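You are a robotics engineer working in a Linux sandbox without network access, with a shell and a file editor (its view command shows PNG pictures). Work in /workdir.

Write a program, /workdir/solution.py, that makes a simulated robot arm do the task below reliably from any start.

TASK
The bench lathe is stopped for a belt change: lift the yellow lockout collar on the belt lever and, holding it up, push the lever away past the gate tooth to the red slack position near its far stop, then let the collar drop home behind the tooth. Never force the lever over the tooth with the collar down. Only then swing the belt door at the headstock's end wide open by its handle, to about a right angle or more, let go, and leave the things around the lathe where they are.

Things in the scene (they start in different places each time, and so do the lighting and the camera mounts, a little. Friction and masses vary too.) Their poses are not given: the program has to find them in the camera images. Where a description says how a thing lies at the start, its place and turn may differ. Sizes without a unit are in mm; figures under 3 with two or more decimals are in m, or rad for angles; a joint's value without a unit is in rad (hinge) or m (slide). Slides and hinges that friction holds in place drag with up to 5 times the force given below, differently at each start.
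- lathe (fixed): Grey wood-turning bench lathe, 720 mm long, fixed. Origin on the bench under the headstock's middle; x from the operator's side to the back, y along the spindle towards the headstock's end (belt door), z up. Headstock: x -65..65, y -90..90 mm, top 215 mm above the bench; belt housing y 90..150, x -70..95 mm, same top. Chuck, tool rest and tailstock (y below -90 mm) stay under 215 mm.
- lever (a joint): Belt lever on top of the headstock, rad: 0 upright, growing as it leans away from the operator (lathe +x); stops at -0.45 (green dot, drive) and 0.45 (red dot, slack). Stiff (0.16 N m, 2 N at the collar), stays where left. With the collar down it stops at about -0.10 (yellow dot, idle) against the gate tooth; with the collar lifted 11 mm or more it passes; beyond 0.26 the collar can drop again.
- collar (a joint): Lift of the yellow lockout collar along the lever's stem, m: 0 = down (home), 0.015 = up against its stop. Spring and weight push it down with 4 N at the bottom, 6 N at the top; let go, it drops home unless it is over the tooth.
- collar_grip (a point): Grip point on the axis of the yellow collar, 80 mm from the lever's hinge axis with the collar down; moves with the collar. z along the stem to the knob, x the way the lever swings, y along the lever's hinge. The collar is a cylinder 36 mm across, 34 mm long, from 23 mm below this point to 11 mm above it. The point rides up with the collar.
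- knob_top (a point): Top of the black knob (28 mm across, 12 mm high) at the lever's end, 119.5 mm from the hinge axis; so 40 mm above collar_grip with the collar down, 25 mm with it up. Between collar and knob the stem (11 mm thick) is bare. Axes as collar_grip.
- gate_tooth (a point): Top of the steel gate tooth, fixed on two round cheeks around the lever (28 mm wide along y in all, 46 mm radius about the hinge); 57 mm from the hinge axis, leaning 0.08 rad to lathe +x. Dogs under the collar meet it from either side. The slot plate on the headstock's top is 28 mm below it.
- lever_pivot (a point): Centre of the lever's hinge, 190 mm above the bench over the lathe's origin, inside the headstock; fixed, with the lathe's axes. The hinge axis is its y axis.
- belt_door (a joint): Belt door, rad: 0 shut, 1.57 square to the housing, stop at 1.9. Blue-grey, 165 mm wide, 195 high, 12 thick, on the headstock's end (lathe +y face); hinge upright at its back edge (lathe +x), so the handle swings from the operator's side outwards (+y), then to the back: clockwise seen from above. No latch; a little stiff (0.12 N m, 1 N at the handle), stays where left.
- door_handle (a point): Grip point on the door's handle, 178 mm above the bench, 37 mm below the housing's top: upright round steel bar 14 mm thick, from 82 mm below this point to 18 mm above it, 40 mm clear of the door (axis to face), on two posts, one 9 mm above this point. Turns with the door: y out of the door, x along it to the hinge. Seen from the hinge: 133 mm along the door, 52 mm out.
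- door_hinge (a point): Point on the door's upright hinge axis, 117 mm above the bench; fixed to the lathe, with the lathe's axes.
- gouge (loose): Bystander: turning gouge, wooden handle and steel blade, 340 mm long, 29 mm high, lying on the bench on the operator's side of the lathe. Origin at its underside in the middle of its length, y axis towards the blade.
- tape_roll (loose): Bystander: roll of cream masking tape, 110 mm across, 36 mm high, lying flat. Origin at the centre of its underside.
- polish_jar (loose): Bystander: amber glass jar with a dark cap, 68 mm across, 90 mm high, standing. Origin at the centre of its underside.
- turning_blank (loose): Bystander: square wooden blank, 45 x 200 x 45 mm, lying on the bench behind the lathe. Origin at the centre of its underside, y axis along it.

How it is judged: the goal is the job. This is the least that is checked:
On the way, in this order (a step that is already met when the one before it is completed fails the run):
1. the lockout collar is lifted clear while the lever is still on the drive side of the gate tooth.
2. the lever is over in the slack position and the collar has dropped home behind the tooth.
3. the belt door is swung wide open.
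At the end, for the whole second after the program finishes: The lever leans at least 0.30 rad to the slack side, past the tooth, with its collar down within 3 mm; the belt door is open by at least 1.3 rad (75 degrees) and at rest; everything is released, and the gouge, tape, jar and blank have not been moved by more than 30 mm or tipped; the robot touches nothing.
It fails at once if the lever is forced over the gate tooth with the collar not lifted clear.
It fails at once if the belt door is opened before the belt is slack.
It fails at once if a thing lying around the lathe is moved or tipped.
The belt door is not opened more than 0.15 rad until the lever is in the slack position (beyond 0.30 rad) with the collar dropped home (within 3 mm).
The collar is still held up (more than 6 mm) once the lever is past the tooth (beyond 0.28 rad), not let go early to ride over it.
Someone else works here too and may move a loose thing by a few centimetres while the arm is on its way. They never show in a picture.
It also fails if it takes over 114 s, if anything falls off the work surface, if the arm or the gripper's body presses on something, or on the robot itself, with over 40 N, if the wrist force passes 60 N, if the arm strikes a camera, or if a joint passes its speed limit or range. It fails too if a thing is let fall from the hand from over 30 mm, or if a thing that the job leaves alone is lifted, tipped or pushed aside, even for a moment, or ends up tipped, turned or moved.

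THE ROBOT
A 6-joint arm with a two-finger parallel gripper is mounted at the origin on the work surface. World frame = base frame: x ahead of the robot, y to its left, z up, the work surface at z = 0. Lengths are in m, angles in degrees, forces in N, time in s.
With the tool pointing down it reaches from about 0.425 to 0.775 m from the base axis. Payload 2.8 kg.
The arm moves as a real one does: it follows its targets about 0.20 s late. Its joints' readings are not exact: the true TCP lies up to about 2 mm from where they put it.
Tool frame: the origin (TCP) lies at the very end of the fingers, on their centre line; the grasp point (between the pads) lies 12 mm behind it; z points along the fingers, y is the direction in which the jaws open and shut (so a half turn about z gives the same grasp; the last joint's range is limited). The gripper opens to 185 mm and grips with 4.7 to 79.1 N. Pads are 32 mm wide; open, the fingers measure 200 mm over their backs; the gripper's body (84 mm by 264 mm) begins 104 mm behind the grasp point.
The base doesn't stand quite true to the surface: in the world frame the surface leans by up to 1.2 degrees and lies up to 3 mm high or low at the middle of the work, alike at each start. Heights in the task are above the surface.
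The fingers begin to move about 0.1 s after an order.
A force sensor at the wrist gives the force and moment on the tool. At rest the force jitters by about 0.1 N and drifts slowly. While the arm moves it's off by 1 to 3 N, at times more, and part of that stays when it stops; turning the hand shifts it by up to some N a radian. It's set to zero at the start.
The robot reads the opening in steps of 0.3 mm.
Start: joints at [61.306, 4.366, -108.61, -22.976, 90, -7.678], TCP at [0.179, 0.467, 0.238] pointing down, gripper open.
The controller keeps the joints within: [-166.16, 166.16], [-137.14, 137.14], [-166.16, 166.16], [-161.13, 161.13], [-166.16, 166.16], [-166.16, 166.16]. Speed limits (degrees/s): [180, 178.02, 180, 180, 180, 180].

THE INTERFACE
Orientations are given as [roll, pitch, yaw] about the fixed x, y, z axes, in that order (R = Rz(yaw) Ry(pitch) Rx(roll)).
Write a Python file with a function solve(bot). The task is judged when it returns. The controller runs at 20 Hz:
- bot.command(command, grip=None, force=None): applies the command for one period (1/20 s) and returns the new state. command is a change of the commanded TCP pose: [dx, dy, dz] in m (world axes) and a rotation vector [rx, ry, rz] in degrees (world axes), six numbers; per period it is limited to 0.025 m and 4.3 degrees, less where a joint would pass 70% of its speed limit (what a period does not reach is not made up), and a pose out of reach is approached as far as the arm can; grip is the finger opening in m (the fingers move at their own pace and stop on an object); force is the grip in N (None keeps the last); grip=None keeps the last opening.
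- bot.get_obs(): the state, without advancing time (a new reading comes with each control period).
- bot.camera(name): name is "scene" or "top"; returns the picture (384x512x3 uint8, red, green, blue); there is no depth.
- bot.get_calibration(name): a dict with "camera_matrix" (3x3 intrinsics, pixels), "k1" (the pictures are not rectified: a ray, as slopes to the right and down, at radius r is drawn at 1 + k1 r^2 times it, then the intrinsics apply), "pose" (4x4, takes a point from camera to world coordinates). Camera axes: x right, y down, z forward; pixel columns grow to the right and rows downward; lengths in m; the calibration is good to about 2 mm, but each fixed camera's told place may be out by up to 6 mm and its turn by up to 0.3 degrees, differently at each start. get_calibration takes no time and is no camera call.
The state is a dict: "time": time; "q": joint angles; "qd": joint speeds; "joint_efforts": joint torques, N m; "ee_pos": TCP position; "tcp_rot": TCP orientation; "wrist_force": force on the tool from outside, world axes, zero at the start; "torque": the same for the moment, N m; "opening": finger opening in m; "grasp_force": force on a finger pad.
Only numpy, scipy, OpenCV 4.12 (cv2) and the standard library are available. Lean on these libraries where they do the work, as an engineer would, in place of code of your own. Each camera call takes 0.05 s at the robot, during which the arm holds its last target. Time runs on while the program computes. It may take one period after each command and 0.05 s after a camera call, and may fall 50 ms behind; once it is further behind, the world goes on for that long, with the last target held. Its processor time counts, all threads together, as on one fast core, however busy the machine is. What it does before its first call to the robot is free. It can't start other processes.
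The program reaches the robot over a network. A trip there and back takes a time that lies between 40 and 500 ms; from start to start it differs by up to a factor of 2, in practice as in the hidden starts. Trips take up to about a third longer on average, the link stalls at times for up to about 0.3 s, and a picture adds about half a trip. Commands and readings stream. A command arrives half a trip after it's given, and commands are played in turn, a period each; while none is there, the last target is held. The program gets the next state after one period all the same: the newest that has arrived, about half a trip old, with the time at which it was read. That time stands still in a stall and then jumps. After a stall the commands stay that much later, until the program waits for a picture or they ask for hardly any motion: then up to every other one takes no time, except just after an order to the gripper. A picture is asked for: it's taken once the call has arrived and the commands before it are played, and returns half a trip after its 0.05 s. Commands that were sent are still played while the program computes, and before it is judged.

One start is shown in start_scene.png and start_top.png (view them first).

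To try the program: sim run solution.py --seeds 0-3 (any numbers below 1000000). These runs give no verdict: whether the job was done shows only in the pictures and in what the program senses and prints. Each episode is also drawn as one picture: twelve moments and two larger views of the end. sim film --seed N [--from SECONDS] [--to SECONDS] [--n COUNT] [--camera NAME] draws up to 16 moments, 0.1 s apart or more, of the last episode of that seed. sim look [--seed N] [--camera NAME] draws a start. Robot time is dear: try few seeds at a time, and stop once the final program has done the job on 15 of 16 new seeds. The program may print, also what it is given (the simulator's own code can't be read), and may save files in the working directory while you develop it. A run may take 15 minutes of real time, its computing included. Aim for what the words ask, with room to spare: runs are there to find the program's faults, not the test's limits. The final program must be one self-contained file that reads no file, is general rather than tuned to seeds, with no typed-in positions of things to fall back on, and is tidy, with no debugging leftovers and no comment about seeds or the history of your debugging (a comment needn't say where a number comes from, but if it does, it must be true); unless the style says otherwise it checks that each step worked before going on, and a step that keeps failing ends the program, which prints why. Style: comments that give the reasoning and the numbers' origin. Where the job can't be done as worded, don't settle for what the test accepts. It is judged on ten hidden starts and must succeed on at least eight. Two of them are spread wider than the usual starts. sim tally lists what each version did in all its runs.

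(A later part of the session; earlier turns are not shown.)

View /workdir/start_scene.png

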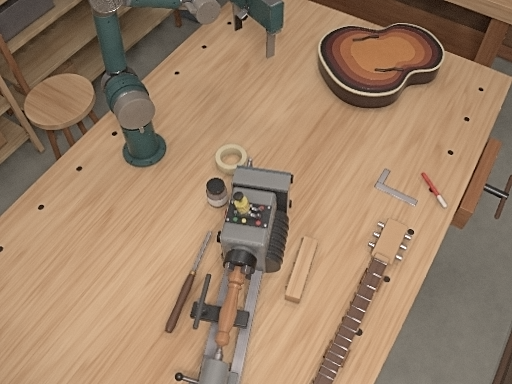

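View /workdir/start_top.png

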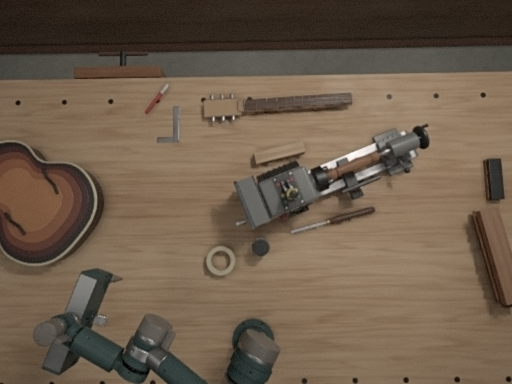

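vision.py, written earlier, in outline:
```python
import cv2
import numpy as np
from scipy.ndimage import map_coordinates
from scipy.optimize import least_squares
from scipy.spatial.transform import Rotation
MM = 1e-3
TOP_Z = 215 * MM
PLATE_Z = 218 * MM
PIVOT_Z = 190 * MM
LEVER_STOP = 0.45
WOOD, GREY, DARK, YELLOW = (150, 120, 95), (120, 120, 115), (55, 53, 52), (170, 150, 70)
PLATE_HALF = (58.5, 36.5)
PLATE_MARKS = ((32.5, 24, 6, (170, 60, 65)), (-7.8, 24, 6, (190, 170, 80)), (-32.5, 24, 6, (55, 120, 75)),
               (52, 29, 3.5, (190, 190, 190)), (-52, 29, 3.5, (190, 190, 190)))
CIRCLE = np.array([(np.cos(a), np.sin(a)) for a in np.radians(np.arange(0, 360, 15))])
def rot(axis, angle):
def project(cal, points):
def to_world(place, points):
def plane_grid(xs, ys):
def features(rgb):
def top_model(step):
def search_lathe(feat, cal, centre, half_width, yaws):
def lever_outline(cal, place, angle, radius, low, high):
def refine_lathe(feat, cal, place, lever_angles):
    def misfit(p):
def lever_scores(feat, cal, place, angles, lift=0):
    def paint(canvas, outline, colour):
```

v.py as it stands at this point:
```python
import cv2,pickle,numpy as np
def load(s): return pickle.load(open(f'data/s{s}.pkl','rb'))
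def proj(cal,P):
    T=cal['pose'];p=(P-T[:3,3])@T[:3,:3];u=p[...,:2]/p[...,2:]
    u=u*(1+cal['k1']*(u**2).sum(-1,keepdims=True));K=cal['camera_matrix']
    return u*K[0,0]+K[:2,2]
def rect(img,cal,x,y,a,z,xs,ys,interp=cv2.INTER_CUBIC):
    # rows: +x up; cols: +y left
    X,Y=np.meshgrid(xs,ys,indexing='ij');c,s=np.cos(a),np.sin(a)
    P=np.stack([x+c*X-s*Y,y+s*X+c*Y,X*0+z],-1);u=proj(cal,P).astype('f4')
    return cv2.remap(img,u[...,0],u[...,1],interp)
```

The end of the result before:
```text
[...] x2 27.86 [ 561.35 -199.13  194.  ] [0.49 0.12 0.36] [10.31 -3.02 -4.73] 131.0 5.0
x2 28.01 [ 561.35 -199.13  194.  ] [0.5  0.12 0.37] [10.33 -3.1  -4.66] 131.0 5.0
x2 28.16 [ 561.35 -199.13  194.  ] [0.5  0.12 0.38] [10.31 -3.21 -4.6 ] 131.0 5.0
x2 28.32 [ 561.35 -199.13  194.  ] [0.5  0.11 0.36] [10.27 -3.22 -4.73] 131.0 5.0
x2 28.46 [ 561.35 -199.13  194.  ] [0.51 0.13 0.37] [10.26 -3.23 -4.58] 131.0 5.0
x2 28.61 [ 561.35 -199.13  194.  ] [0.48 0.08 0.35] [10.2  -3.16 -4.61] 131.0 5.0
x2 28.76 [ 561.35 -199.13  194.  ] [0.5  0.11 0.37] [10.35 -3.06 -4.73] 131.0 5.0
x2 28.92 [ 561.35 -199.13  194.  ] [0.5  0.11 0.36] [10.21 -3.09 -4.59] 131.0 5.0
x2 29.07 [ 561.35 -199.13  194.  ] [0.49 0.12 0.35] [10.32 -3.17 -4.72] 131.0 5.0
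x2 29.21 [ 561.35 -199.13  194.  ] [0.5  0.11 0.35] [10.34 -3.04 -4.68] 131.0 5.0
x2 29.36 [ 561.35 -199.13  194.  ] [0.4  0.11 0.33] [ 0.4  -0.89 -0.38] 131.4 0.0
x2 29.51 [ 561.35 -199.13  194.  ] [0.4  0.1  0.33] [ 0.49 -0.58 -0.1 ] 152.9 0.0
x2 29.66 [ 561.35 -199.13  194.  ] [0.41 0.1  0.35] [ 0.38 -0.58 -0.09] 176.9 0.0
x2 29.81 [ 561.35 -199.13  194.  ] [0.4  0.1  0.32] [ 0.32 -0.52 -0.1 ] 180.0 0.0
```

```bash
cd /workdir; cat > kin.py <<'E'
import pickle,numpy as np
from vision import *
np.set_printoptions(precision=4,suppress=True,linewidth=160)
L=pickle.load(open('log1.pkl','rb'))[::3]
def fk(q,g):
    q=np.radians(q);R=rot('z',q[0]);p=np.array([0,0,g[0]])
    R=R@rot('y',q[1]);p=p+R@[0,0,g[1]]
    R=R@rot('y',-q[2]);p=p+R@[g[6],0,g[2]]
    R=R@rot('y',q[3]);p=p+R@[0,g[3],g[4]]
    R=R@rot('z',S[0]*q[4]);p=p+R@[0,S[1]*g[5],0]
    return p,R@[0,S[1],0]
for S in((1,1),(1,-1),(-1,1),(-1,-1)):
    r=least_squares(lambda g:np.concatenate([fk(l['q'],g)[0]-l['ee_pos'] for l in L]),[.15,.4,.37,.1,.1,.3,0])
    print(S,r.x,np.abs(r.fun).max(),max(np.abs(fk(l['q'],r.x)[1]-Rotation.from_euler('xyz',l['tcp_rot'],degrees=True).as_matrix()[:,2]).max() for l in L))
E
python3 kin.py
```

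View /workdir/pics/film_27_4.png

```text
(1, 1) [ 0.2636  0.3639  0.2775  0.0668  0.2123 -0.2797 -0.    ] 4.440892098500626e-16 1.9999998877287335
(1, -1) [ 0.2636  0.3639  0.2775  0.0668  0.2123  0.2797 -0.    ] 4.440892098500626e-16 9.884671206550344e-16
(-1, 1) [ 0.1558  0.3285  0.2748  0.0711  0.222   0.1537 -0.0163] 0.06074415880028011 0.3421774893574283
(-1, -1) [ 0.1558  0.3285  0.2748  0.0711  0.222  -0.1537 -0.0163] 0.06074415870347938 1.9999998877287335
```

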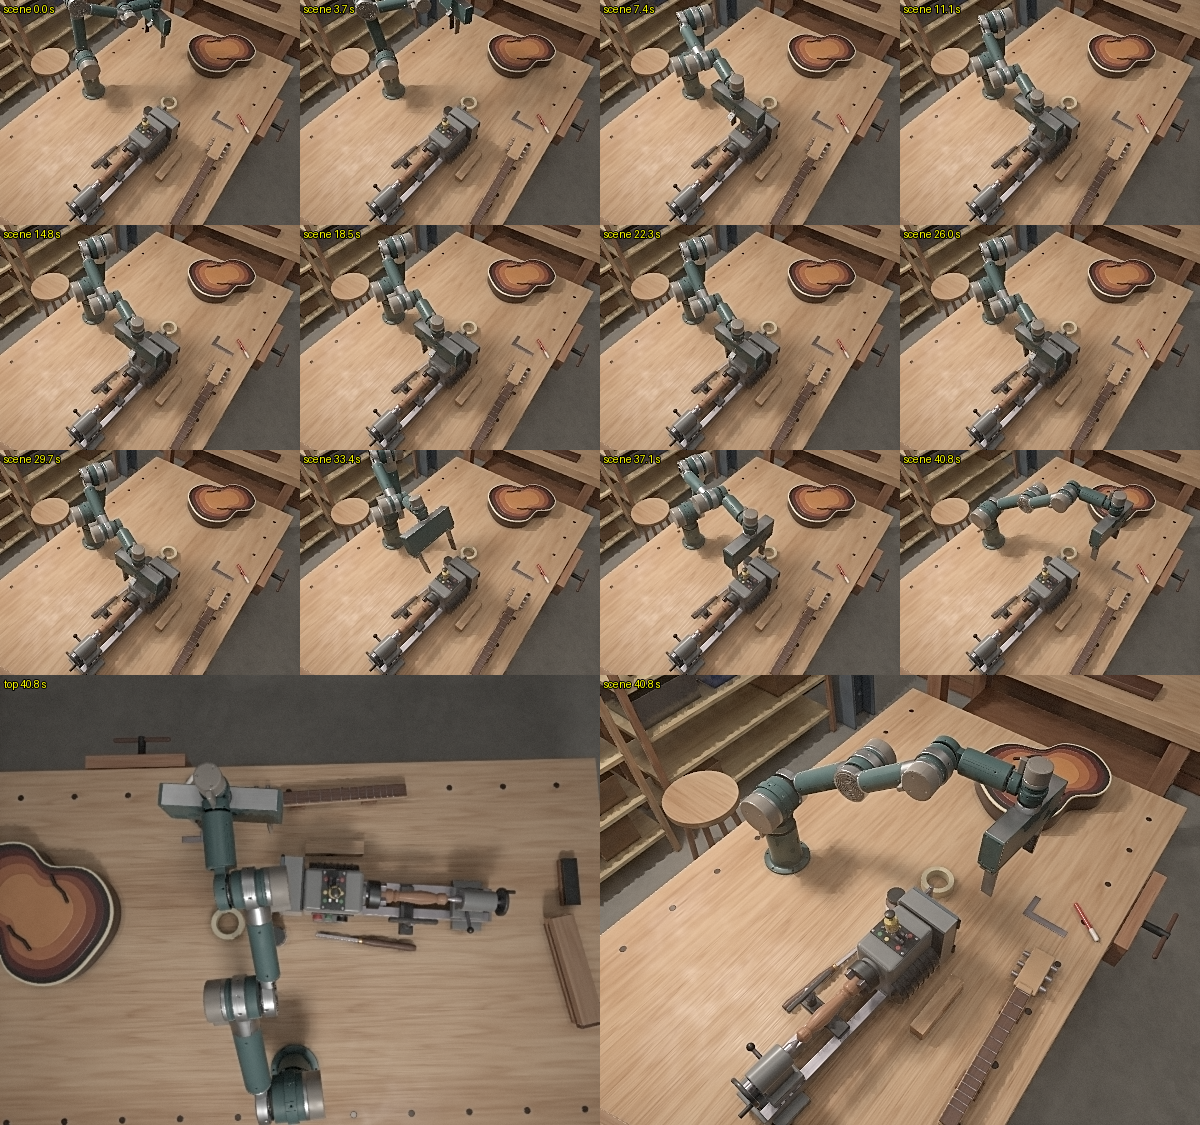

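```bash
cd /workdir; cat > t2.py <<'E'
import vision
from vision import *
from v import load,rect
vision.PLATE_Z=.2145
acc={'top':[],'scene':[]};out=[]
for s in range(24):
    d=load(s);F={c:features(np.mean(d[c],0)) for c in('top','scene')};C={c:d[c+'_cal'] for c in F}
    b=search_lathe(F['top'],C['top'],(.56,-.05),.3,np.radians(np.arange(-32,33,4)))
    p=refine_lathe(F['top'],C['top'],np.array(b[1:]),(-.45,-.1))
    b2=search_lathe(F['scene'],C['scene'],p[:2],.025,[p[2]]);p2=refine_lathe(F['scene'],C['scene'],np.array(b2[1:]),(-.45,-.1));p2[2]=p[2]
    for c,q in(('top',p),('scene',p2)):
        acc[c].append([rect(np.mean(d[c],0).astype('f4'),C[c],*q,z,np.arange(440,-360,-1)*.00025,np.arange(960,520,-1)*.00025) for z in(.192,.211)])
ims=[(np.mean(acc[c],0)[k][:,:,::-1]*g).clip(0,255).astype('u1').copy() for c,g in(('top',1.5),('scene',1)) for k in(0,1)]
for im in ims:
    for x,y in((-38,202),(95,150),(-70,150),(-70,162)): cv2.circle(im,(960-4*y,440-4*x),3,(255,0,0),-1)
cv2.imwrite('z.png',np.hstack(ims))
E
python3 t2.py
```

View /workdir/z.png

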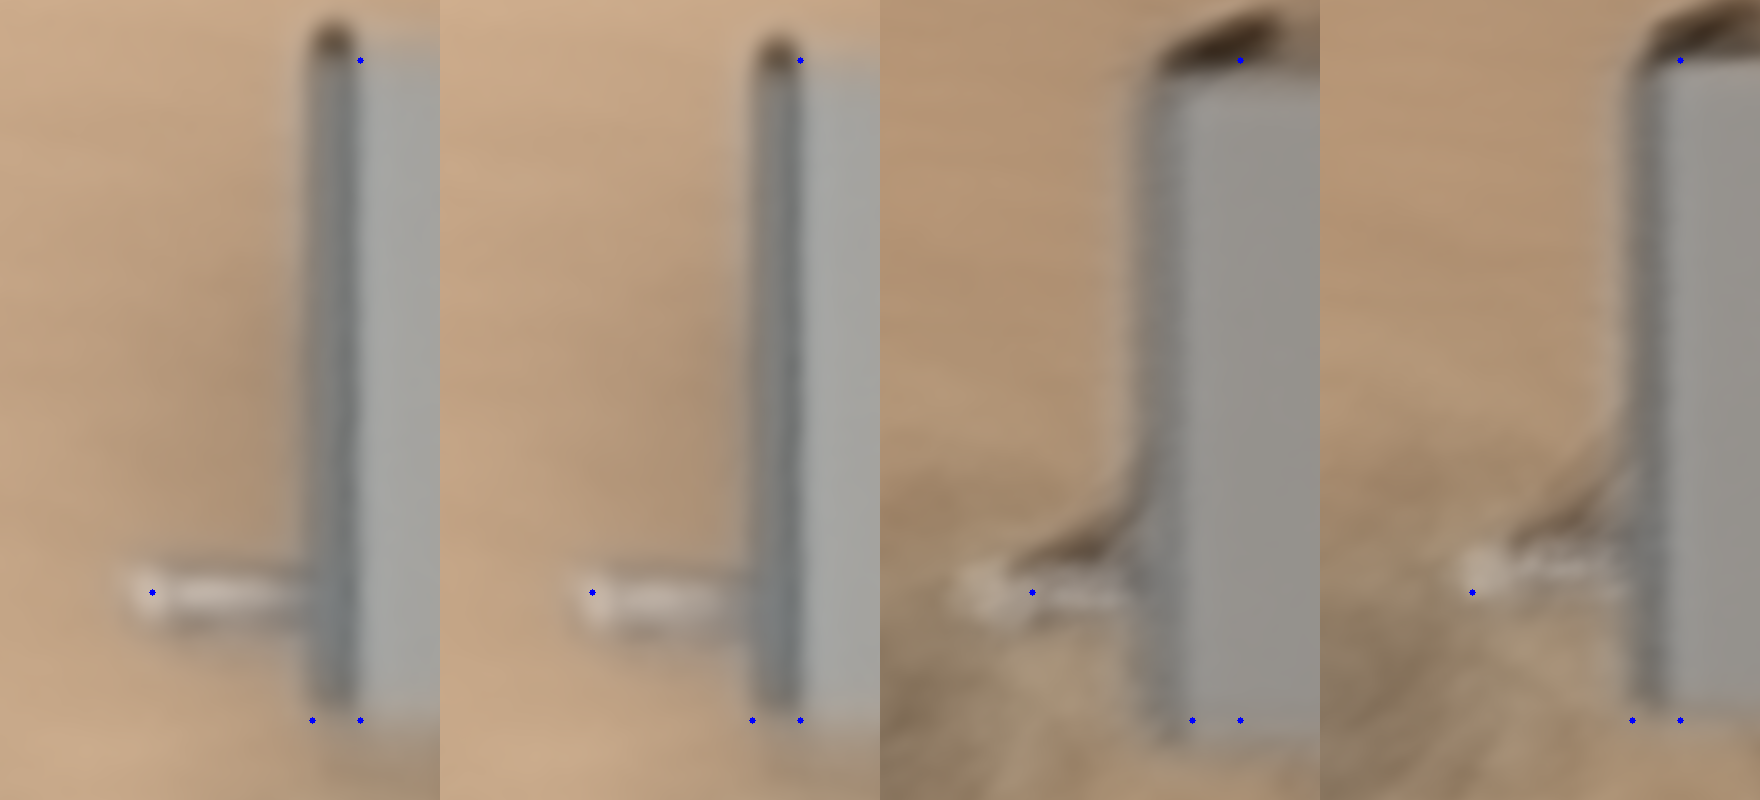

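```bash
cd /workdir; cat > solution.py <<'E'
"""Slacken the lathe's belt (collar up, lever over, collar down), then open the belt door.

The cameras give the lathe's heading well, but its place only to about 10 mm, and the arm is
stiff (10 to 17 N/mm, measured), so the place is finished by touch.  The lever and the door are
then led along their arcs, with a slow force loop taking up the last millimetre or two.
The fingers never go below 160 mm, well over the loose things (90 mm at most).

Units: m, rad, N, s.  Sizes are from the task's description unless a comment says otherwise.
"""
from dataclasses import dataclass

import cv2
import numpy as np
from scipy.ndimage import map_coordinates
from scipy.optimize import least_squares
from scipy.spatial.transform import Rotation

MM = 1e-3
PERIOD = 0.05
TIME_LIMIT = 114

# ---- The lathe, in its own frame ----
TOP_Z = 215 * MM
PLATE_Z = 218 * MM
PIVOT_Z = 190 * MM
HEADSTOCK_WIDTH = 130 * MM
COLLAR_WIDTH = 36 * MM
COLLAR_STROKE = 15 * MM
LEVER_STOP = 0.45
HANDLE_WIDTH = 14 * MM
HANDLE_FROM_HINGE = np.array([-133, 52, 0]) * MM
# The hinge, at the height of the handle's grip point.  Its y is the handle's (204 mm, measured
# in rectified pictures) less the 52 mm that the handle stands out.
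HINGE = np.array([95, 152, 178]) * MM

# ---- Its looks, in mm and RGB, measured in rectified pictures ----
WOOD, GREY, DARK, YELLOW = (150, 120, 95), (120, 120, 115), (55, 53, 52), (170, 150, 70)
PLATE_HALF = (58.5, 36.5)
PLATE_MARKS = (                             # x, +-y, radius, colour
    (32.5, 24, 6, (170, 60, 65)),           # red, yellow and green dots
    (-7.8, 24, 6, (190, 170, 80)),
    (-32.5, 24, 6, (55, 120, 75)),
    (52, 29, 3.5, (190, 190, 190)),         # screws
    (-52, 29, 3.5, (190, 190, 190)),
)

# ---- The arm: link lengths fitted to logged joint angles and TCP positions ----
SHOULDER_Z, SIDE_OFFSET, WRIST_LINK, TOOL_LENGTH = 0.2636, 0.0668, 0.2123, 0.2797
# Allowed distance from shoulder to joint 4.  With links of 364 and 278 mm this keeps the elbow
# between 128 degrees (folded) and 33 degrees (0 is stretched out and singular).
SPAN_MIN, SPAN_MAX = 0.29, 0.615
PAD_DEPTH = 12 * MM                         # from the grasp point to the finger tips

# ---- Choices ----
CLEAR_Z = 335 * MM                          # the knob reaches 310 mm
PROBE_Y = -68 * MM                          # bare stretch of headstock between plate and chuck
GRIP_RADIUS = 78 * MM                       # puts the pads on the collar (57 to 91 mm)
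SLACK_ANGLE = 0.40                          # leaves 0.05 for the error in the lever's seen angle
OPEN_ANGLE = 1.66                           # still a right angle if the bar creeps in the pads
LIFT_PULL = 14                              # 6 N of spring, the rest holds the collar on its stop
LIGHT_GRIP = 5
COLLAR_GRIP = 30
HANDLE_GRIP = 15
# m/s per N.  Times 17 N/mm and up to 1 s of delay this is 0.7; an integrator with delay is
# stable up to 1.57.
YIELD_GAIN = 0.04 * MM


class StepFailed(Exception):
    """A step did not work; the text says why."""


def rot(axis, angle):
    return Rotation.from_euler(axis, angle).as_matrix()


def ease(u):
    """0 to 1 with no speed at either end."""
    return u * u * (3 - 2 * u)


DOWN = rot("x", np.pi)                      # fingers down, jaws along y
ACROSS = rot("z", np.pi / 2) @ DOWN         # fingers down, jaws along x
CIRCLE = np.array([(np.cos(a), np.sin(a)) for a in np.radians(np.arange(0, 360, 15))])


# ======================================== Seeing ========================================
# A "place" is the lathe's (x, y, yaw) as one camera sees it.  The lever is measured against
# the plate in the same picture, so that camera's calibration error cancels.

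def to_world(place, points):
    return points @ rot("z", place[2]).T + (place[0], place[1], 0)


def features(rgb):
    """Log brightness, red against green, yellow against blue: lighting mostly adds offsets."""
    r, g, b = np.moveaxis(np.log(rgb + 15.0), -1, 0)
    return np.dstack([(r + g + b) / 3, 2.5 * (r - g), 1.5 * ((r + g) / 2 - b)]).astype(np.float32)


def plate_grid(xs, ys):
    x, y = np.meshgrid(xs, ys, indexing="ij")
    return np.stack([x, y, np.full_like(x, PLATE_Z)], -1)


def top_model(step):
    """The lathe's top every `step` mm: points, features, and masks of plate and belt housing."""
    grid = plate_grid(np.arange(-78, 103) * MM, np.arange(-72, 145) * MM)
    x, y = grid[..., 0] / MM, grid[..., 1] / MM
    rgb = np.full(grid.shape, GREY, np.float32)
    rgb[(abs(x) < PLATE_HALF[0]) & (abs(y) < PLATE_HALF[1])] = DARK
    for mark_x, mark_y, radius, colour in PLATE_MARKS:
        rgb[np.hypot(x - mark_x, abs(y) - mark_y) < radius] = colour
    rgb[(x < -70) | (x > 95)] = WOOD
    plate = (abs(x) < 56) & (abs(y) > 17) & (abs(y) < 70)   # the middle strip holds the lever
    housing = y > 105
    blurred = features(cv2.GaussianBlur(rgb, (0, 0), 2))    # a pixel covers about 3 mm
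    return tuple(a[::step, ::step] for a in (grid, blurred, plate, housing))


class View:
    """One picture with its calibration."""

    def __init__(self, bot, name):
        self.cal = bot.get_calibration(name)
        self.feat = features(bot.camera(name).astype(np.float32))

    def pixels(self, place, points):
        """Points in the lathe's frame to (column, row), lens distortion included."""
        pose, matrix = np.asarray(self.cal["pose"]), np.asarray(self.cal["camera_matrix"])
        local = (to_world(place, points) - pose[:3, 3]) @ pose[:3, :3]
        ray = local[..., :2] / local[..., 2:]
        ray = ray * (1 + self.cal["k1"] * (ray ** 2).sum(-1, keepdims=True))
        return (ray * np.diag(matrix)[:2] + matrix[:2, 2]).astype(np.float32)

    def lever_pixels(self, place, angle, radius, low, high):
        """Both rims of a cylinder on the lever's stem (sizes in mm, from the hinge)."""
        rims = np.vstack([np.c_[CIRCLE * radius, np.full(len(CIRCLE), h)] for h in (low, high)])
        return self.pixels(place, rims * MM @ rot("y", angle).T + (0, 0, PIVOT_Z))

    def search(self, centre, half_width, yaws):
        """Best template match in a square around `centre`: its correlation and its place."""
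        step = 3
        grid, model, plate, housing = top_model(step)
        mask = (plate | housing).astype(np.float32)
        n = int(half_width / (step * MM))
        area = plate_grid(*(grid[0, 0, k] + np.arange(-n, grid.shape[k] + n) * step * MM
                            for k in (0, 1)))
        found = []
        for yaw in yaws:
            place = (*centre, yaw)
            flat = cv2.remap(self.feat, self.pixels(place, area), None, cv2.INTER_LINEAR)
            score = cv2.matchTemplate(flat, model, cv2.TM_CCOEFF_NORMED, mask=mask)
            _, best, _, (col, row) = cv2.minMaxLoc(np.nan_to_num(score, posinf=0, neginf=0))
            shift = np.array([row - n, col - n, 0]) * step * MM
            found.append((best, *to_world(place, shift)[:2], yaw))
        best, *place = max(found)
        return best, np.array(place)

    def refine(self, place, lever_range, fit_yaw):
        """Sub-pixel fit of the plate, leaving out whatever the lever may hide."""
        grid, model, plate, _ = top_model(2)
        outline = np.vstack([self.lever_pixels(place, a, 21, 45, 120) for a in lever_range])
        hidden = np.zeros(self.feat.shape[:2], np.uint8)
        cv2.fillConvexPoly(hidden, cv2.convexHull(outline.round().astype(np.int32)), 1)
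        use = plate & (cv2.remap(hidden, self.pixels(place, grid), None, cv2.INTER_NEAREST) == 0)
        points, model = grid[use], model[use] - model[use].mean(0)
        scale = np.array([MM, MM, 0.02 * fit_yaw])

        def misfit(change):
            at = self.pixels(place + change * scale, points).T[::-1]
            seen = np.stack([map_coordinates(self.feat[..., k], at, order=1) for k in range(3)], -1)
            seen -= seen.mean(0)
            contrast = (seen * model).sum(0) / (model ** 2).sum(0)
            return (seen - contrast * model).ravel()

        def slopes(change):
            return np.stack([misfit(change + d) - misfit(change - d) for d in np.eye(3) * 0.1], -1) / 0.2

        fit = least_squares(misfit, np.zeros(3), slopes, loss="soft_l1", f_scale=0.15, max_nfev=25)
        return place + fit.x * scale

    def lever_scores(self, place, angles):
        """How well a drawing of the lever, collar down, matches the picture at each angle."""
        zoom, size = 4, 64                  # drawn four times too large, for smooth edges
        corner = self.pixels(place, np.array([0, 0, PIVOT_Z + 70 * MM])).astype(int) - size // 2

        def paint(canvas, outline, colour):
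            corners = ((outline - corner + 0.5) * zoom - 0.5).round().astype(np.int32)
            cv2.fillConvexPoly(canvas, cv2.convexHull(corners), colour)

        def on_plate(xy):
            return self.pixels(place, np.c_[xy * MM, np.full(len(xy), PLATE_Z)])

        def shrink(canvas):
            return cv2.resize(canvas, (size, size), interpolation=cv2.INTER_AREA)

        box = np.array([(1, 1), (1, -1), (-1, -1), (-1, 1)])
        backdrop = np.full((size * zoom, size * zoom, 3), WOOD, np.float32)
        paint(backdrop, on_plate(box * (65, 150)), GREY)
        paint(backdrop, on_plate(box * PLATE_HALF), DARK)
        for x, y, radius, colour in PLATE_MARKS:
            for side in (-1, 1):
                paint(backdrop, on_plate(CIRCLE * radius + (x, side * y)), colour)
        swept = np.zeros(backdrop.shape[:2], np.float32)
        for angle in np.linspace(-LEVER_STOP, LEVER_STOP, 10):
            paint(swept, self.lever_pixels(place, angle, 24, 57, 120), 1)
        swept = shrink(swept) > 0.5
        seen = cv2.getRectSubPix(self.feat[..., 0], (size, size), tuple(corner + (size - 1) / 2)), \
            cv2.getRectSubPix(self.feat[..., 2], (size, size), tuple(corner + (size - 1) / 2))

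        scores = []
        for angle in angles:
            drawing = backdrop.copy()
            paint(drawing, self.lever_pixels(place, angle, 18, 57, 91), YELLOW)
            paint(drawing, self.lever_pixels(place, angle, 14, 107.5, 119.5), DARK)
            drawn = features(cv2.GaussianBlur(shrink(drawing), (0, 0), 0.7))[swept]
            scores.append(np.mean([np.corrcoef(s[swept], drawn[:, k])[0, 1]
                                   for s, k in zip(seen, (0, 2))]))
        return np.array(scores)


@dataclass
class Lathe:
    origin: np.ndarray
    axes: np.ndarray
    lever: float
    scene_place: np.ndarray

    def point(self, local):
        return self.origin + self.axes @ local


def find_lathe(bot):
    """The lathe from the top camera (the scene camera gets glare); the lever from both."""
    drive_side = (-LEVER_STOP, -0.10)
    for _ in range(3):
        top = View(bot, "top")
        # Searched: 0.3 m to each side of the middle of the arm's reach, facing the robot +-64 deg.
        score, place = top.search((0.6, 0), 0.3, np.radians(np.arange(-64, 65, 4)))
        if score > 0.5:                     # true matches score about 0.7
            break
    else:
        raise StepFailed(f"no lathe in the top picture (best match {score:.2f})")
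    place = top.refine(place, drive_side, fit_yaw=True)
    scene = View(bot, "scene")
    _, scene_place = scene.search(place[:2], 25 * MM, [place[2]])
    scene_place = scene.refine(scene_place, drive_side, fit_yaw=False)
    angles = np.linspace(*drive_side, 36)
    scores = top.lever_scores(place, angles) + scene.lever_scores(scene_place, angles)
    return Lathe(np.r_[place[:2], 0], rot("z", place[2]), angles[scores.argmax()], scene_place)


def see_lever(bot, lathe):
    angles = np.linspace(-LEVER_STOP, LEVER_STOP, 46)
    return angles[View(bot, "scene").lever_scores(lathe.scene_place, angles).argmax()]


# ======================================== Moving ========================================

def span(position, turn):
    """Distance from the shoulder to joint 4 at a TCP pose: how far the elbow has to open."""
    wrist = position - TOOL_LENGTH * turn[:, 2]
    heading = np.arctan2(wrist[1], wrist[0]) - np.arcsin(SIDE_OFFSET / np.hypot(*wrist[:2]))
    side = np.array([-np.sin(heading), np.cos(heading), 0])
    link = np.cross(turn[:, 2], side)
    joint4 = wrist - WRIST_LINK * link / np.linalg.norm(link)
    return np.linalg.norm(joint4 - SIDE_OFFSET * side - (0, 0, SHOULDER_Z))


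def lean_into_reach(position, turn):
    """For a pose in free air: lean the hand back towards the base as far as the reach needs."""
    side = np.cross((0, 0, 1), position) / np.hypot(*position[:2])
    for lean in np.arange(0, 0.6, 0.02):
        leaned = Rotation.from_rotvec(-lean * side).as_matrix() @ turn
        if span(position, leaned) <= SPAN_MAX:
            return position, leaned
    raise StepFailed("the lathe is out of reach")


class Arm:
    """Turns absolute poses into the controller's increments, and waits out the link's delay."""

    def __init__(self, bot):
        self.bot = bot
        self.state = bot.get_obs()
        self.position, self.turn = self.measured()
        self.force_zero = np.zeros(3)

    def measured(self):
        turn = Rotation.from_euler("xyz", self.state["tcp_rot"], degrees=True).as_matrix()
        return np.array(self.state["ee_pos"]), turn

    def force(self):
        return self.state["wrist_force"] - self.force_zero

    def step(self, position, turn, **jaws):
        spin = Rotation.from_matrix(turn @ self.turn.T).as_rotvec(degrees=True)
        self.state = self.bot.command(np.r_[position - self.position, spin], **jaws)
        self.position, self.turn = position, turn

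    def hold(self, seconds):
        """Stand still; returns the mean force meanwhile."""
        forces = []
        for _ in range(round(seconds / PERIOD)):
            self.step(self.position, self.turn)
            forces.append(self.force())
        return np.mean(forces, axis=0)

    def settle(self):
        """Wait until the readings show the arm at rest after the last command."""
        self.bot.camera("top")              # returns only once all commands have been played
        since = self.bot.get_obs()["time"]
        for _ in range(30):
            self.hold(PERIOD)
            # 0.3 s covers the arm's 0.2 s of lag; the readings' own clock is proof against stalls.
            if self.state["time"] - since > 0.3 and np.abs(self.state["qd"]).max() < 0.7:
                return

    def tare(self):
        """Zero the force; the sensor shifts with every move and turn."""
        self.force_zero = self.force_zero + self.hold(0.2)

    def move(self, position, turn, speed=0.25, spin=0.9):
        """Straight, eased move at a mean speed; does not wait for the arm."""
        start, start_turn = self.position, self.turn
        swing = Rotation.from_matrix(turn @ start_turn.T).as_rotvec()
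        seconds = max(np.linalg.norm(position - start) / speed, np.linalg.norm(swing) / spin, 0.3)
        for u in ease(np.linspace(0, 1, int(seconds / PERIOD) + 1)[1:]):
            self.step(start + u * (position - start),
                      Rotation.from_rotvec(u * swing).as_matrix() @ start_turn)

    def arrive(self, position, turn, speed=0.25):
        """Move through free air and make sure of getting there: the controller drops whatever
        part of a command a joint is too slow for, so the target is re-read from the arm."""
        for _ in range(3):
            self.move(position, turn, speed)
            self.settle()
            actual, actual_turn = self.measured()
            askew = Rotation.from_matrix(actual_turn @ turn.T).magnitude()
            if np.linalg.norm(actual - position) < 1.5 * MM and askew < 0.01:
                self.tare()
                return
            if np.linalg.norm(self.force()) > 15:
                raise StepFailed("the hand ran into something")
            self.position, self.turn = actual, actual_turn
        raise StepFailed("the arm does not reach its target")

    def open_jaws(self, width, wait=True):
        self.step(self.position, self.turn, grip=width)
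        for _ in range(60 * wait):
            self.hold(PERIOD)
            if abs(self.state["opening"] - width) < 2 * MM:
                return
        if wait:
            raise StepFailed("the jaws do not open")

    def squeeze(self, force):
        """Close until the pads have pressed with `force` for 0.3 s; returns the wrist force."""
        self.step(self.position, self.turn, grip=0.0, force=force)
        pressing = 0
        for _ in range(70):
            self.hold(PERIOD)
            pressing = pressing + 1 if self.state["grasp_force"] > 0.7 * force else 0
            if pressing >= 6:
                return self.hold(0.15)
        raise StepFailed("the jaws closed on nothing")

    def feel_middle(self, width):
        """How far the middle of a fixed thing of known width lies from the TCP's target.

        The jaws are coupled, so they stop when the first pad touches: the spare opening is twice
        the offset, and the wrist force tells the side.  Unlike a touch with the arm, this can't
        overshoot however slow the link is.
        """
        jaw_axis = self.turn[:, 1]
        push = self.squeeze(LIGHT_GRIP) @ jaw_axis
        spare = self.state["opening"] - width
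        if not -3 * MM < spare < 36 * MM:
            raise StepFailed(f"felt {self.state['opening'] / MM:.0f} mm between the jaws, "
                             f"expected {width / MM:.0f} mm")
        give = (self.measured()[0] - self.position) @ jaw_axis
        return jaw_axis * (give + np.sign(push) * max(spare, 0) / 2)

    def follow(self, path, seconds, wanted, trim, limit):
        """Lead a gripped part along path(u) -> (position, turn, two axes), u from 0 to 1.

        `trim` shifts the path along the two axes, and is adjusted in place until the forces
        along them are the `wanted` ones.  A force above `limit` ends the move.
        """
        for u in ease(np.linspace(0, 1, int(seconds / PERIOD) + 1)[1:]):
            position, turn, axes = path(u)
            trim += YIELD_GAIN * PERIOD * (axes @ self.force() - wanted)
            self.step(position + trim @ axes, turn)
            if np.linalg.norm(self.force()) > limit:
                return False
        return True


# ======================================== The job ========================================

def feel_headstock(arm, lathe):
    """Correct the lathe's height and x on the bare end of the headstock."""
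    turn = lathe.axes @ ACROSS

    def spot(z):
        return lathe.point((0, PROBE_Y, z))

    arm.open_jaws(50 * MM, wait=False)
    arm.move(np.r_[arm.position[:2], CLEAR_Z], arm.turn)
    arm.move(*lean_into_reach(spot(CLEAR_Z), turn))
    # The bench's lean and offset and the TCP's error add up to about 8 mm.
    arm.arrive(spot(TOP_Z + 9 * MM), turn, speed=0.12)

    # At 2.5 mm/s the arm runs on about 2 mm (20 N) before the stop takes effect.
    while arm.force()[2] < 5:
        if arm.position[2] < TOP_Z - 14 * MM:
            raise StepFailed("the headstock's top is not where it was seen")
        arm.step(arm.position - (0, 0, 2.5 * MM * PERIOD), turn)
    lathe.origin[2] = arm.measured()[0][2] - TOP_Z
    arm.move(spot(TOP_Z + 10 * MM), turn)
    arm.hold(0.4)

    arm.open_jaws(184 * MM)
    # 16 mm down is past the rounded edge, and keeps the gripper's body over the knob.
    arm.arrive(spot(TOP_Z - 16 * MM), turn, speed=0.04)
    lathe.origin += arm.feel_middle(HEADSTOCK_WIDTH)
    arm.open_jaws(180 * MM)
    arm.move(*lean_into_reach(spot(CLEAR_Z), turn), speed=0.15)


def collar_pose(lathe, angle, lift, lean):
    """TCP pose on the collar, jaws along the hinge, the hand leaning as the lever would at
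    `lean`; and the directions in which the collar can't give way (stem and hinge)."""
    stem = lathe.axes @ rot("y", angle)[:, 2]
    turn = lathe.axes @ rot("y", lean) @ DOWN
    grasp = lathe.point((0, 0, PIVOT_Z)) + (GRIP_RADIUS + lift) * stem
    return grasp + PAD_DEPTH * turn[:, 2], turn, np.array([stem, lathe.axes[:, 1]])


def plan_leans(lathe):
    """The hand's lean at the start and at the end of the lever's swing.

    It should turn as much as the lever, so that the pads don't twist on the collar, but need not
    be in line with it: a fixed difference brings a near or a far lathe within reach.
    """
    leans = np.arange(-0.9, 0.9, 0.01)
    lowest = min(a for a in leans if span(*collar_pose(lathe, lathe.lever, 0, a)[:2]) > SPAN_MIN)
    reached = [a for a in leans
               if span(*collar_pose(lathe, SLACK_ANGLE, COLLAR_STROKE, a)[:2]) < SPAN_MAX]
    if not reached:
        raise StepFailed("the slack position is out of reach")
    first = max(lowest, lathe.lever + min(0, reached[-1] - SLACK_ANGLE))
    return first, min(reached[-1], first + SLACK_ANGLE - lathe.lever)


def above(lathe, position, turn):
    """The pose at a safe height over `position`."""
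    return lean_into_reach(np.r_[position[:2], lathe.origin[2] + CLEAR_Z], turn)


def slacken_belt(arm, lathe):
    """Lift the collar, carry the lever over the tooth, and set the collar down behind it."""
    start = lathe.lever
    first_lean, last_lean = plan_leans(lathe)
    on_collar = collar_pose(lathe, start, 0, first_lean)[:2]
    arm.move(*above(lathe, *on_collar))
    arm.open_jaws(80 * MM, wait=False)
    arm.arrive(*on_collar, speed=0.08)
    lathe.origin += arm.feel_middle(COLLAR_WIDTH)
    arm.open_jaws(50 * MM)
    arm.arrive(*collar_pose(lathe, start, 0, first_lean)[:2])
    arm.squeeze(COLLAR_GRIP)

    def radius():
        position, turn = arm.measured()
        return np.linalg.norm(position - PAD_DEPTH * turn[:, 2] - lathe.point((0, 0, PIVOT_Z)))

    def gripped():
        return abs(arm.state["opening"] - COLLAR_WIDTH) < 3 * MM

    def put_down(angle, lean):
        """Lower the collar to 1 mm short of home and let go; says whether it came down."""
        position, turn, axes = collar_pose(lathe, angle, MM, lean)
        arm.move(position + trim @ axes, turn, speed=0.012)
        arm.settle()
        # Resting on the tooth it would stay 11 mm up and push back; free, its spring pulls.
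        came_down = radius() - home < 6 * MM and arm.force() @ axes[0] < 3
        arm.open_jaws(70 * MM)
        arm.move(*above(lathe, lathe.point((0, 0, 0)), lathe.axes @ DOWN), speed=0.12)
        return came_down

    # The arm gives about 1 mm under the pull, so the target is that much beyond the stroke.
    home, trim, top = radius(), np.zeros(2), COLLAR_STROKE + MM
    position, turn, axes = collar_pose(lathe, start, top, first_lean)
    arm.move(position, turn, speed=0.012)
    arm.settle()
    lift, pull = radius() - home, -arm.hold(0.2) @ axes[0]
    print(f"collar lifted {lift / MM:.1f} mm, pulling {pull:.1f} N")
    # 11 mm clears the tooth.  The pull shows that the collar came along with the pads.
    if not (gripped() and lift > 13 * MM and pull > 3):
        put_down(start, first_lean)
        raise StepFailed("the collar did not lift clear")

    progress = 0

    def swing(u):
        nonlocal progress
        progress = u
        return collar_pose(lathe, start + u * (SLACK_ANGLE - start), top,
                           first_lean + u * (last_lean - first_lean))

    # The lever drags with up to 10 N, 17 N together with the pull.
    arm.follow(swing, 2 + 9 * (SLACK_ANGLE - start), (-LIFT_PULL, 0), trim, limit=32)
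    lathe.lever = start + progress * (SLACK_ANGLE - start)
    held = gripped()
    came_down = put_down(lathe.lever, first_lean + progress * (last_lean - first_lean))
    if lathe.lever < SLACK_ANGLE - 0.06:
        raise StepFailed(f"the lever jammed at {lathe.lever:.2f} rad")
    if not (held and came_down):
        raise StepFailed("the collar did not go home behind the tooth")


def handle_pose(lathe, angle, lean, back=0.0):
    """TCP pose on the handle (or `back` from it along the fingers), jaws along the door so that
    the post lies between them; and the directions in which the handle can't give way."""
    door = lathe.axes @ rot("z", -angle)
    turn = door @ rot("x", lean) @ ACROSS
    arm_of_door = door @ HANDLE_FROM_HINGE
    position = lathe.point(HINGE) + arm_of_door + (PAD_DEPTH - back) * turn[:, 2]
    return position, turn, np.array([arm_of_door / np.linalg.norm(arm_of_door), (0, 0, 1)])


def plan_door_lean(lathe):
    """The least lean over the door that keeps the whole swing in reach.  At 0.35 rad the fingers
    still pass 10 mm from the door's top edge: 40 - 16 (half a pad) - 37 tan 0.35."""
    for lean in np.arange(0, 0.351, 0.025):
        if all(span(*handle_pose(lathe, angle, lean)[:2]) < SPAN_MAX
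               for angle in np.linspace(0, OPEN_ANGLE, 8)):
            break
    return lean


def go_over_handle(arm, lathe):
    position, turn, _ = handle_pose(lathe, 0, plan_door_lean(lathe))
    arm.open_jaws(50 * MM, wait=False)
    arm.move(*above(lathe, position, turn))


def open_door(arm, lathe):
    """Take the handle from above and walk it round the hinge, turning the hand with the door."""
    lean = plan_door_lean(lathe)
    arm.move(*handle_pose(lathe, 0, lean, back=50 * MM)[:2], speed=0.15)
    arm.arrive(*handle_pose(lathe, 0, lean)[:2], speed=0.06)
    lathe.origin += arm.feel_middle(HANDLE_WIDTH)
    arm.open_jaws(28 * MM)
    arm.arrive(*handle_pose(lathe, 0, lean)[:2])
    arm.squeeze(HANDLE_GRIP)

    # The door drags with up to 5 N.
    arm.follow(lambda u: handle_pose(lathe, u * OPEN_ANGLE, lean), 11, (0, 0), np.zeros(2), limit=35)
    arm.settle()
    held = abs(arm.state["opening"] - HANDLE_WIDTH) < 3 * MM
    angle = Rotation.from_matrix(arm.measured()[1] @ handle_pose(lathe, 0, lean)[1].T).magnitude()
    print(f"door at {angle:.2f} rad")

    arm.open_jaws(50 * MM)
    # 55 mm back along the fingers takes their tips from 30 mm below the bar's top to well above.
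    arm.move(*lean_into_reach(arm.position - 55 * MM * arm.turn[:, 2], arm.turn), speed=0.06)
    arm.settle()
    if not held:
        raise StepFailed("the handle slipped out of the jaws")
    if angle < np.pi / 2 - 0.1:
        raise StepFailed(f"the door jammed at {angle:.2f} rad")


def solve(bot):
    try:
        lathe = find_lathe(bot)
        print(f"lathe at {np.round(lathe.origin[:2], 3)}, lever at {lathe.lever:.2f} rad")
        arm = Arm(bot)
        feel_headstock(arm, lathe)
        slacken_belt(arm, lathe)
        go_over_handle(arm, lathe)
        seen = see_lever(bot, lathe)
        print(f"lever seen at {seen:.2f} rad")
        open_door(arm, lathe)
        print("done: belt slack, door open")
    except StepFailed as why:
        print(f"stopped: {why}")
E
cat > t3.py <<'E'
from solution import *
from v import load
import time
class B:
    def __init__(s,d):s.d=d
    def camera(s,n):return s.d[n][0]
    def get_calibration(s,n):return s.d[n+'_cal']
for s in range(24):
    t=time.time();b=B(load(s));l=find_lathe(b);t=time.time()-t
    print(s,(l.origin*1e3).round(1),round(np.degrees(np.arctan2(l.axes[1,0],l.axes[0,0])),1),'lev %.2f %.2f'%(l.lever,see_lever(b,l)),np.round(plan_leans(l),2),round(plan_door_lean(l),2),round(span(*handle_pose(l,OPEN_ANGLE,plan_door_lean(l))[:2]),3),round(t,2))
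E
python3 t3.py
cat > mkdbg.sh <<'E'
cat solution.py > dbg.py; cat >> dbg.py <<'X'

import pickle,sys,time as _t
_solve=solve
def solve(bot):
    LOG=[];IM=[];st=Arm.step;fm=Arm.feel_middle;fl=find_lathe;K={}
    def step(s,p,R,**k):
        st(s,p,R,**k);f=sys._getframe(1);n=[]
        while f.f_code.co_name not in('solve',): n.append(f.f_code.co_name);f=f.f_back
        LOG.append(dict(s.state,cp=p,cR=R,f=s.force(),tag='/'.join(n[::-1])))
    def feel(s,w):
        r=fm(s,w);print('  feel %.0f: t=%.1f shift'%(w*1e3,s.state['time']),(r*1e3).round(1),'open %.1f'%(s.state['opening']*1e3));return r
    def find(b):
        K['l']=fl(b);return K['l']
    Arm.step=step;Arm.feel_middle=feel;globals()['find_lathe']=find
    try:_solve(bot)
    finally:
        l=K['l'];print('  origin',(l.origin*1e3).round(1))
        pickle.dump(dict(L=LOG,origin=l.origin,axes=l.axes,sp=l.scene_place,im={c:(bot.camera(c),bot.get_calibration(c)) for c in('top','scene')}),open('logs/%d.pkl'%(_t.time()*1000),'wb'))
X
E
mkdir -p logs
```

```text
0 [ 555.  -197.5    0. ] 16.0 lev -0.45 -0.43 [-0.45  0.4 ] 0.0 0.463 1.14
1 [638.2 -17.9   0. ] 17.7 lev -0.40 -0.37 [-0.56  0.24] 0.0 0.578 1.1
2 [486.6 -57.1   0. ] 3.9 lev -0.35 -0.31 [-0.22  0.53] 0.0 0.487 1.09
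3 [ 617.5 -149.2    0. ] 8.2 lev -0.18 -0.17 [-0.32  0.26] 0.0 0.565 1.15
4 [ 562.8 -131.1    0. ] -4.5 lev -0.16 -0.17 [-0.18  0.38] 0.0 0.57 1.18
5 [ 564.  -169.3    0. ] -16.9 lev -0.41 -0.39 [-0.43  0.35] 0.0 0.612 1.16
6 [ 581.1 -197.8    0. ] -6.7 lev -0.44 -0.43 [-0.52  0.29] 0.0 0.587 1.19
7 [495.1 -41.1   0. ] -13.0 lev -0.42 -0.39 [-0.21  0.59] 0.0 0.554 1.21
8 [ 449.5 -164.7    0. ] -12.8 lev -0.43 -0.43 [-0.18  0.65] 0.0 0.49 1.24
9 [625.2 -57.7   0. ] 27.1 lev -0.22 -0.21 [-0.31  0.31] 0.0 0.509 1.17
10 [ 581.8 -205.9    0. ] 2.0 lev -0.21 -0.21 [-0.31  0.3 ] 0.0 0.551 1.19
11 [ 503.9 -113.     0. ] -16.2 lev -0.42 -0.43 [-0.25  0.54] 0.0 0.558 1.19
12 [580.8 -39.6   0. ] 14.8 lev -0.18 -0.17 [-0.19  0.39] 0.0 0.533 1.08
13 [490.8 -74.2   0. ] 8.3 lev -0.26 -0.21 [-0.26  0.4 ] 0.0 0.469 1.06
14 [619.4 -40.8   0. ] 9.8 lev -0.20 -0.21 [-0.32  0.28] 0.0 0.587 1.05
15 [ 566.4 -153.4    0. ] 1.7 lev -0.21 -0.19 [-0.24  0.37] 0.0 0.545 1.12
16 [ 513.4 -102.4    0. ] 6.0 lev -0.40 -0.39 [-0.29  0.51] 0.0 0.49 1.11
17 [498.8 -55.7   0. ] 12.5 lev -0.36 -0.37 [-0.26  0.5 ] 0.0 0.466 1.17
18 [547.7 -80.3   0. ] 0.2 lev -0.30 -0.29 [-0.3  0.4] 0.0 0.549 1.11
19 [613.7 -65.6   0. ] -4.4 lev -0.45 -0.43 [-0.51  0.28] 0.08 0.609 1.13
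20 [ 582.2 -113.9    0. ] 5.7 lev -0.28 -0.27 [-0.32  0.36] 0.0 0.55 1.11
21 [ 497.  -122.7    0. ] 5.1 lev -0.29 -0.27 [-0.29  0.4 ] 0.0 0.473 1.07
22 [ 553.1 -191.1    0. ] 19.1 lev -0.44 -0.43 [-0.44  0.4 ] 0.0 0.447 1.09
23 [614.9 -15.5   0. ] 12.2 lev -0.29 -0.29 [-0.4   0.29] 0.0 0.582 1.1
```

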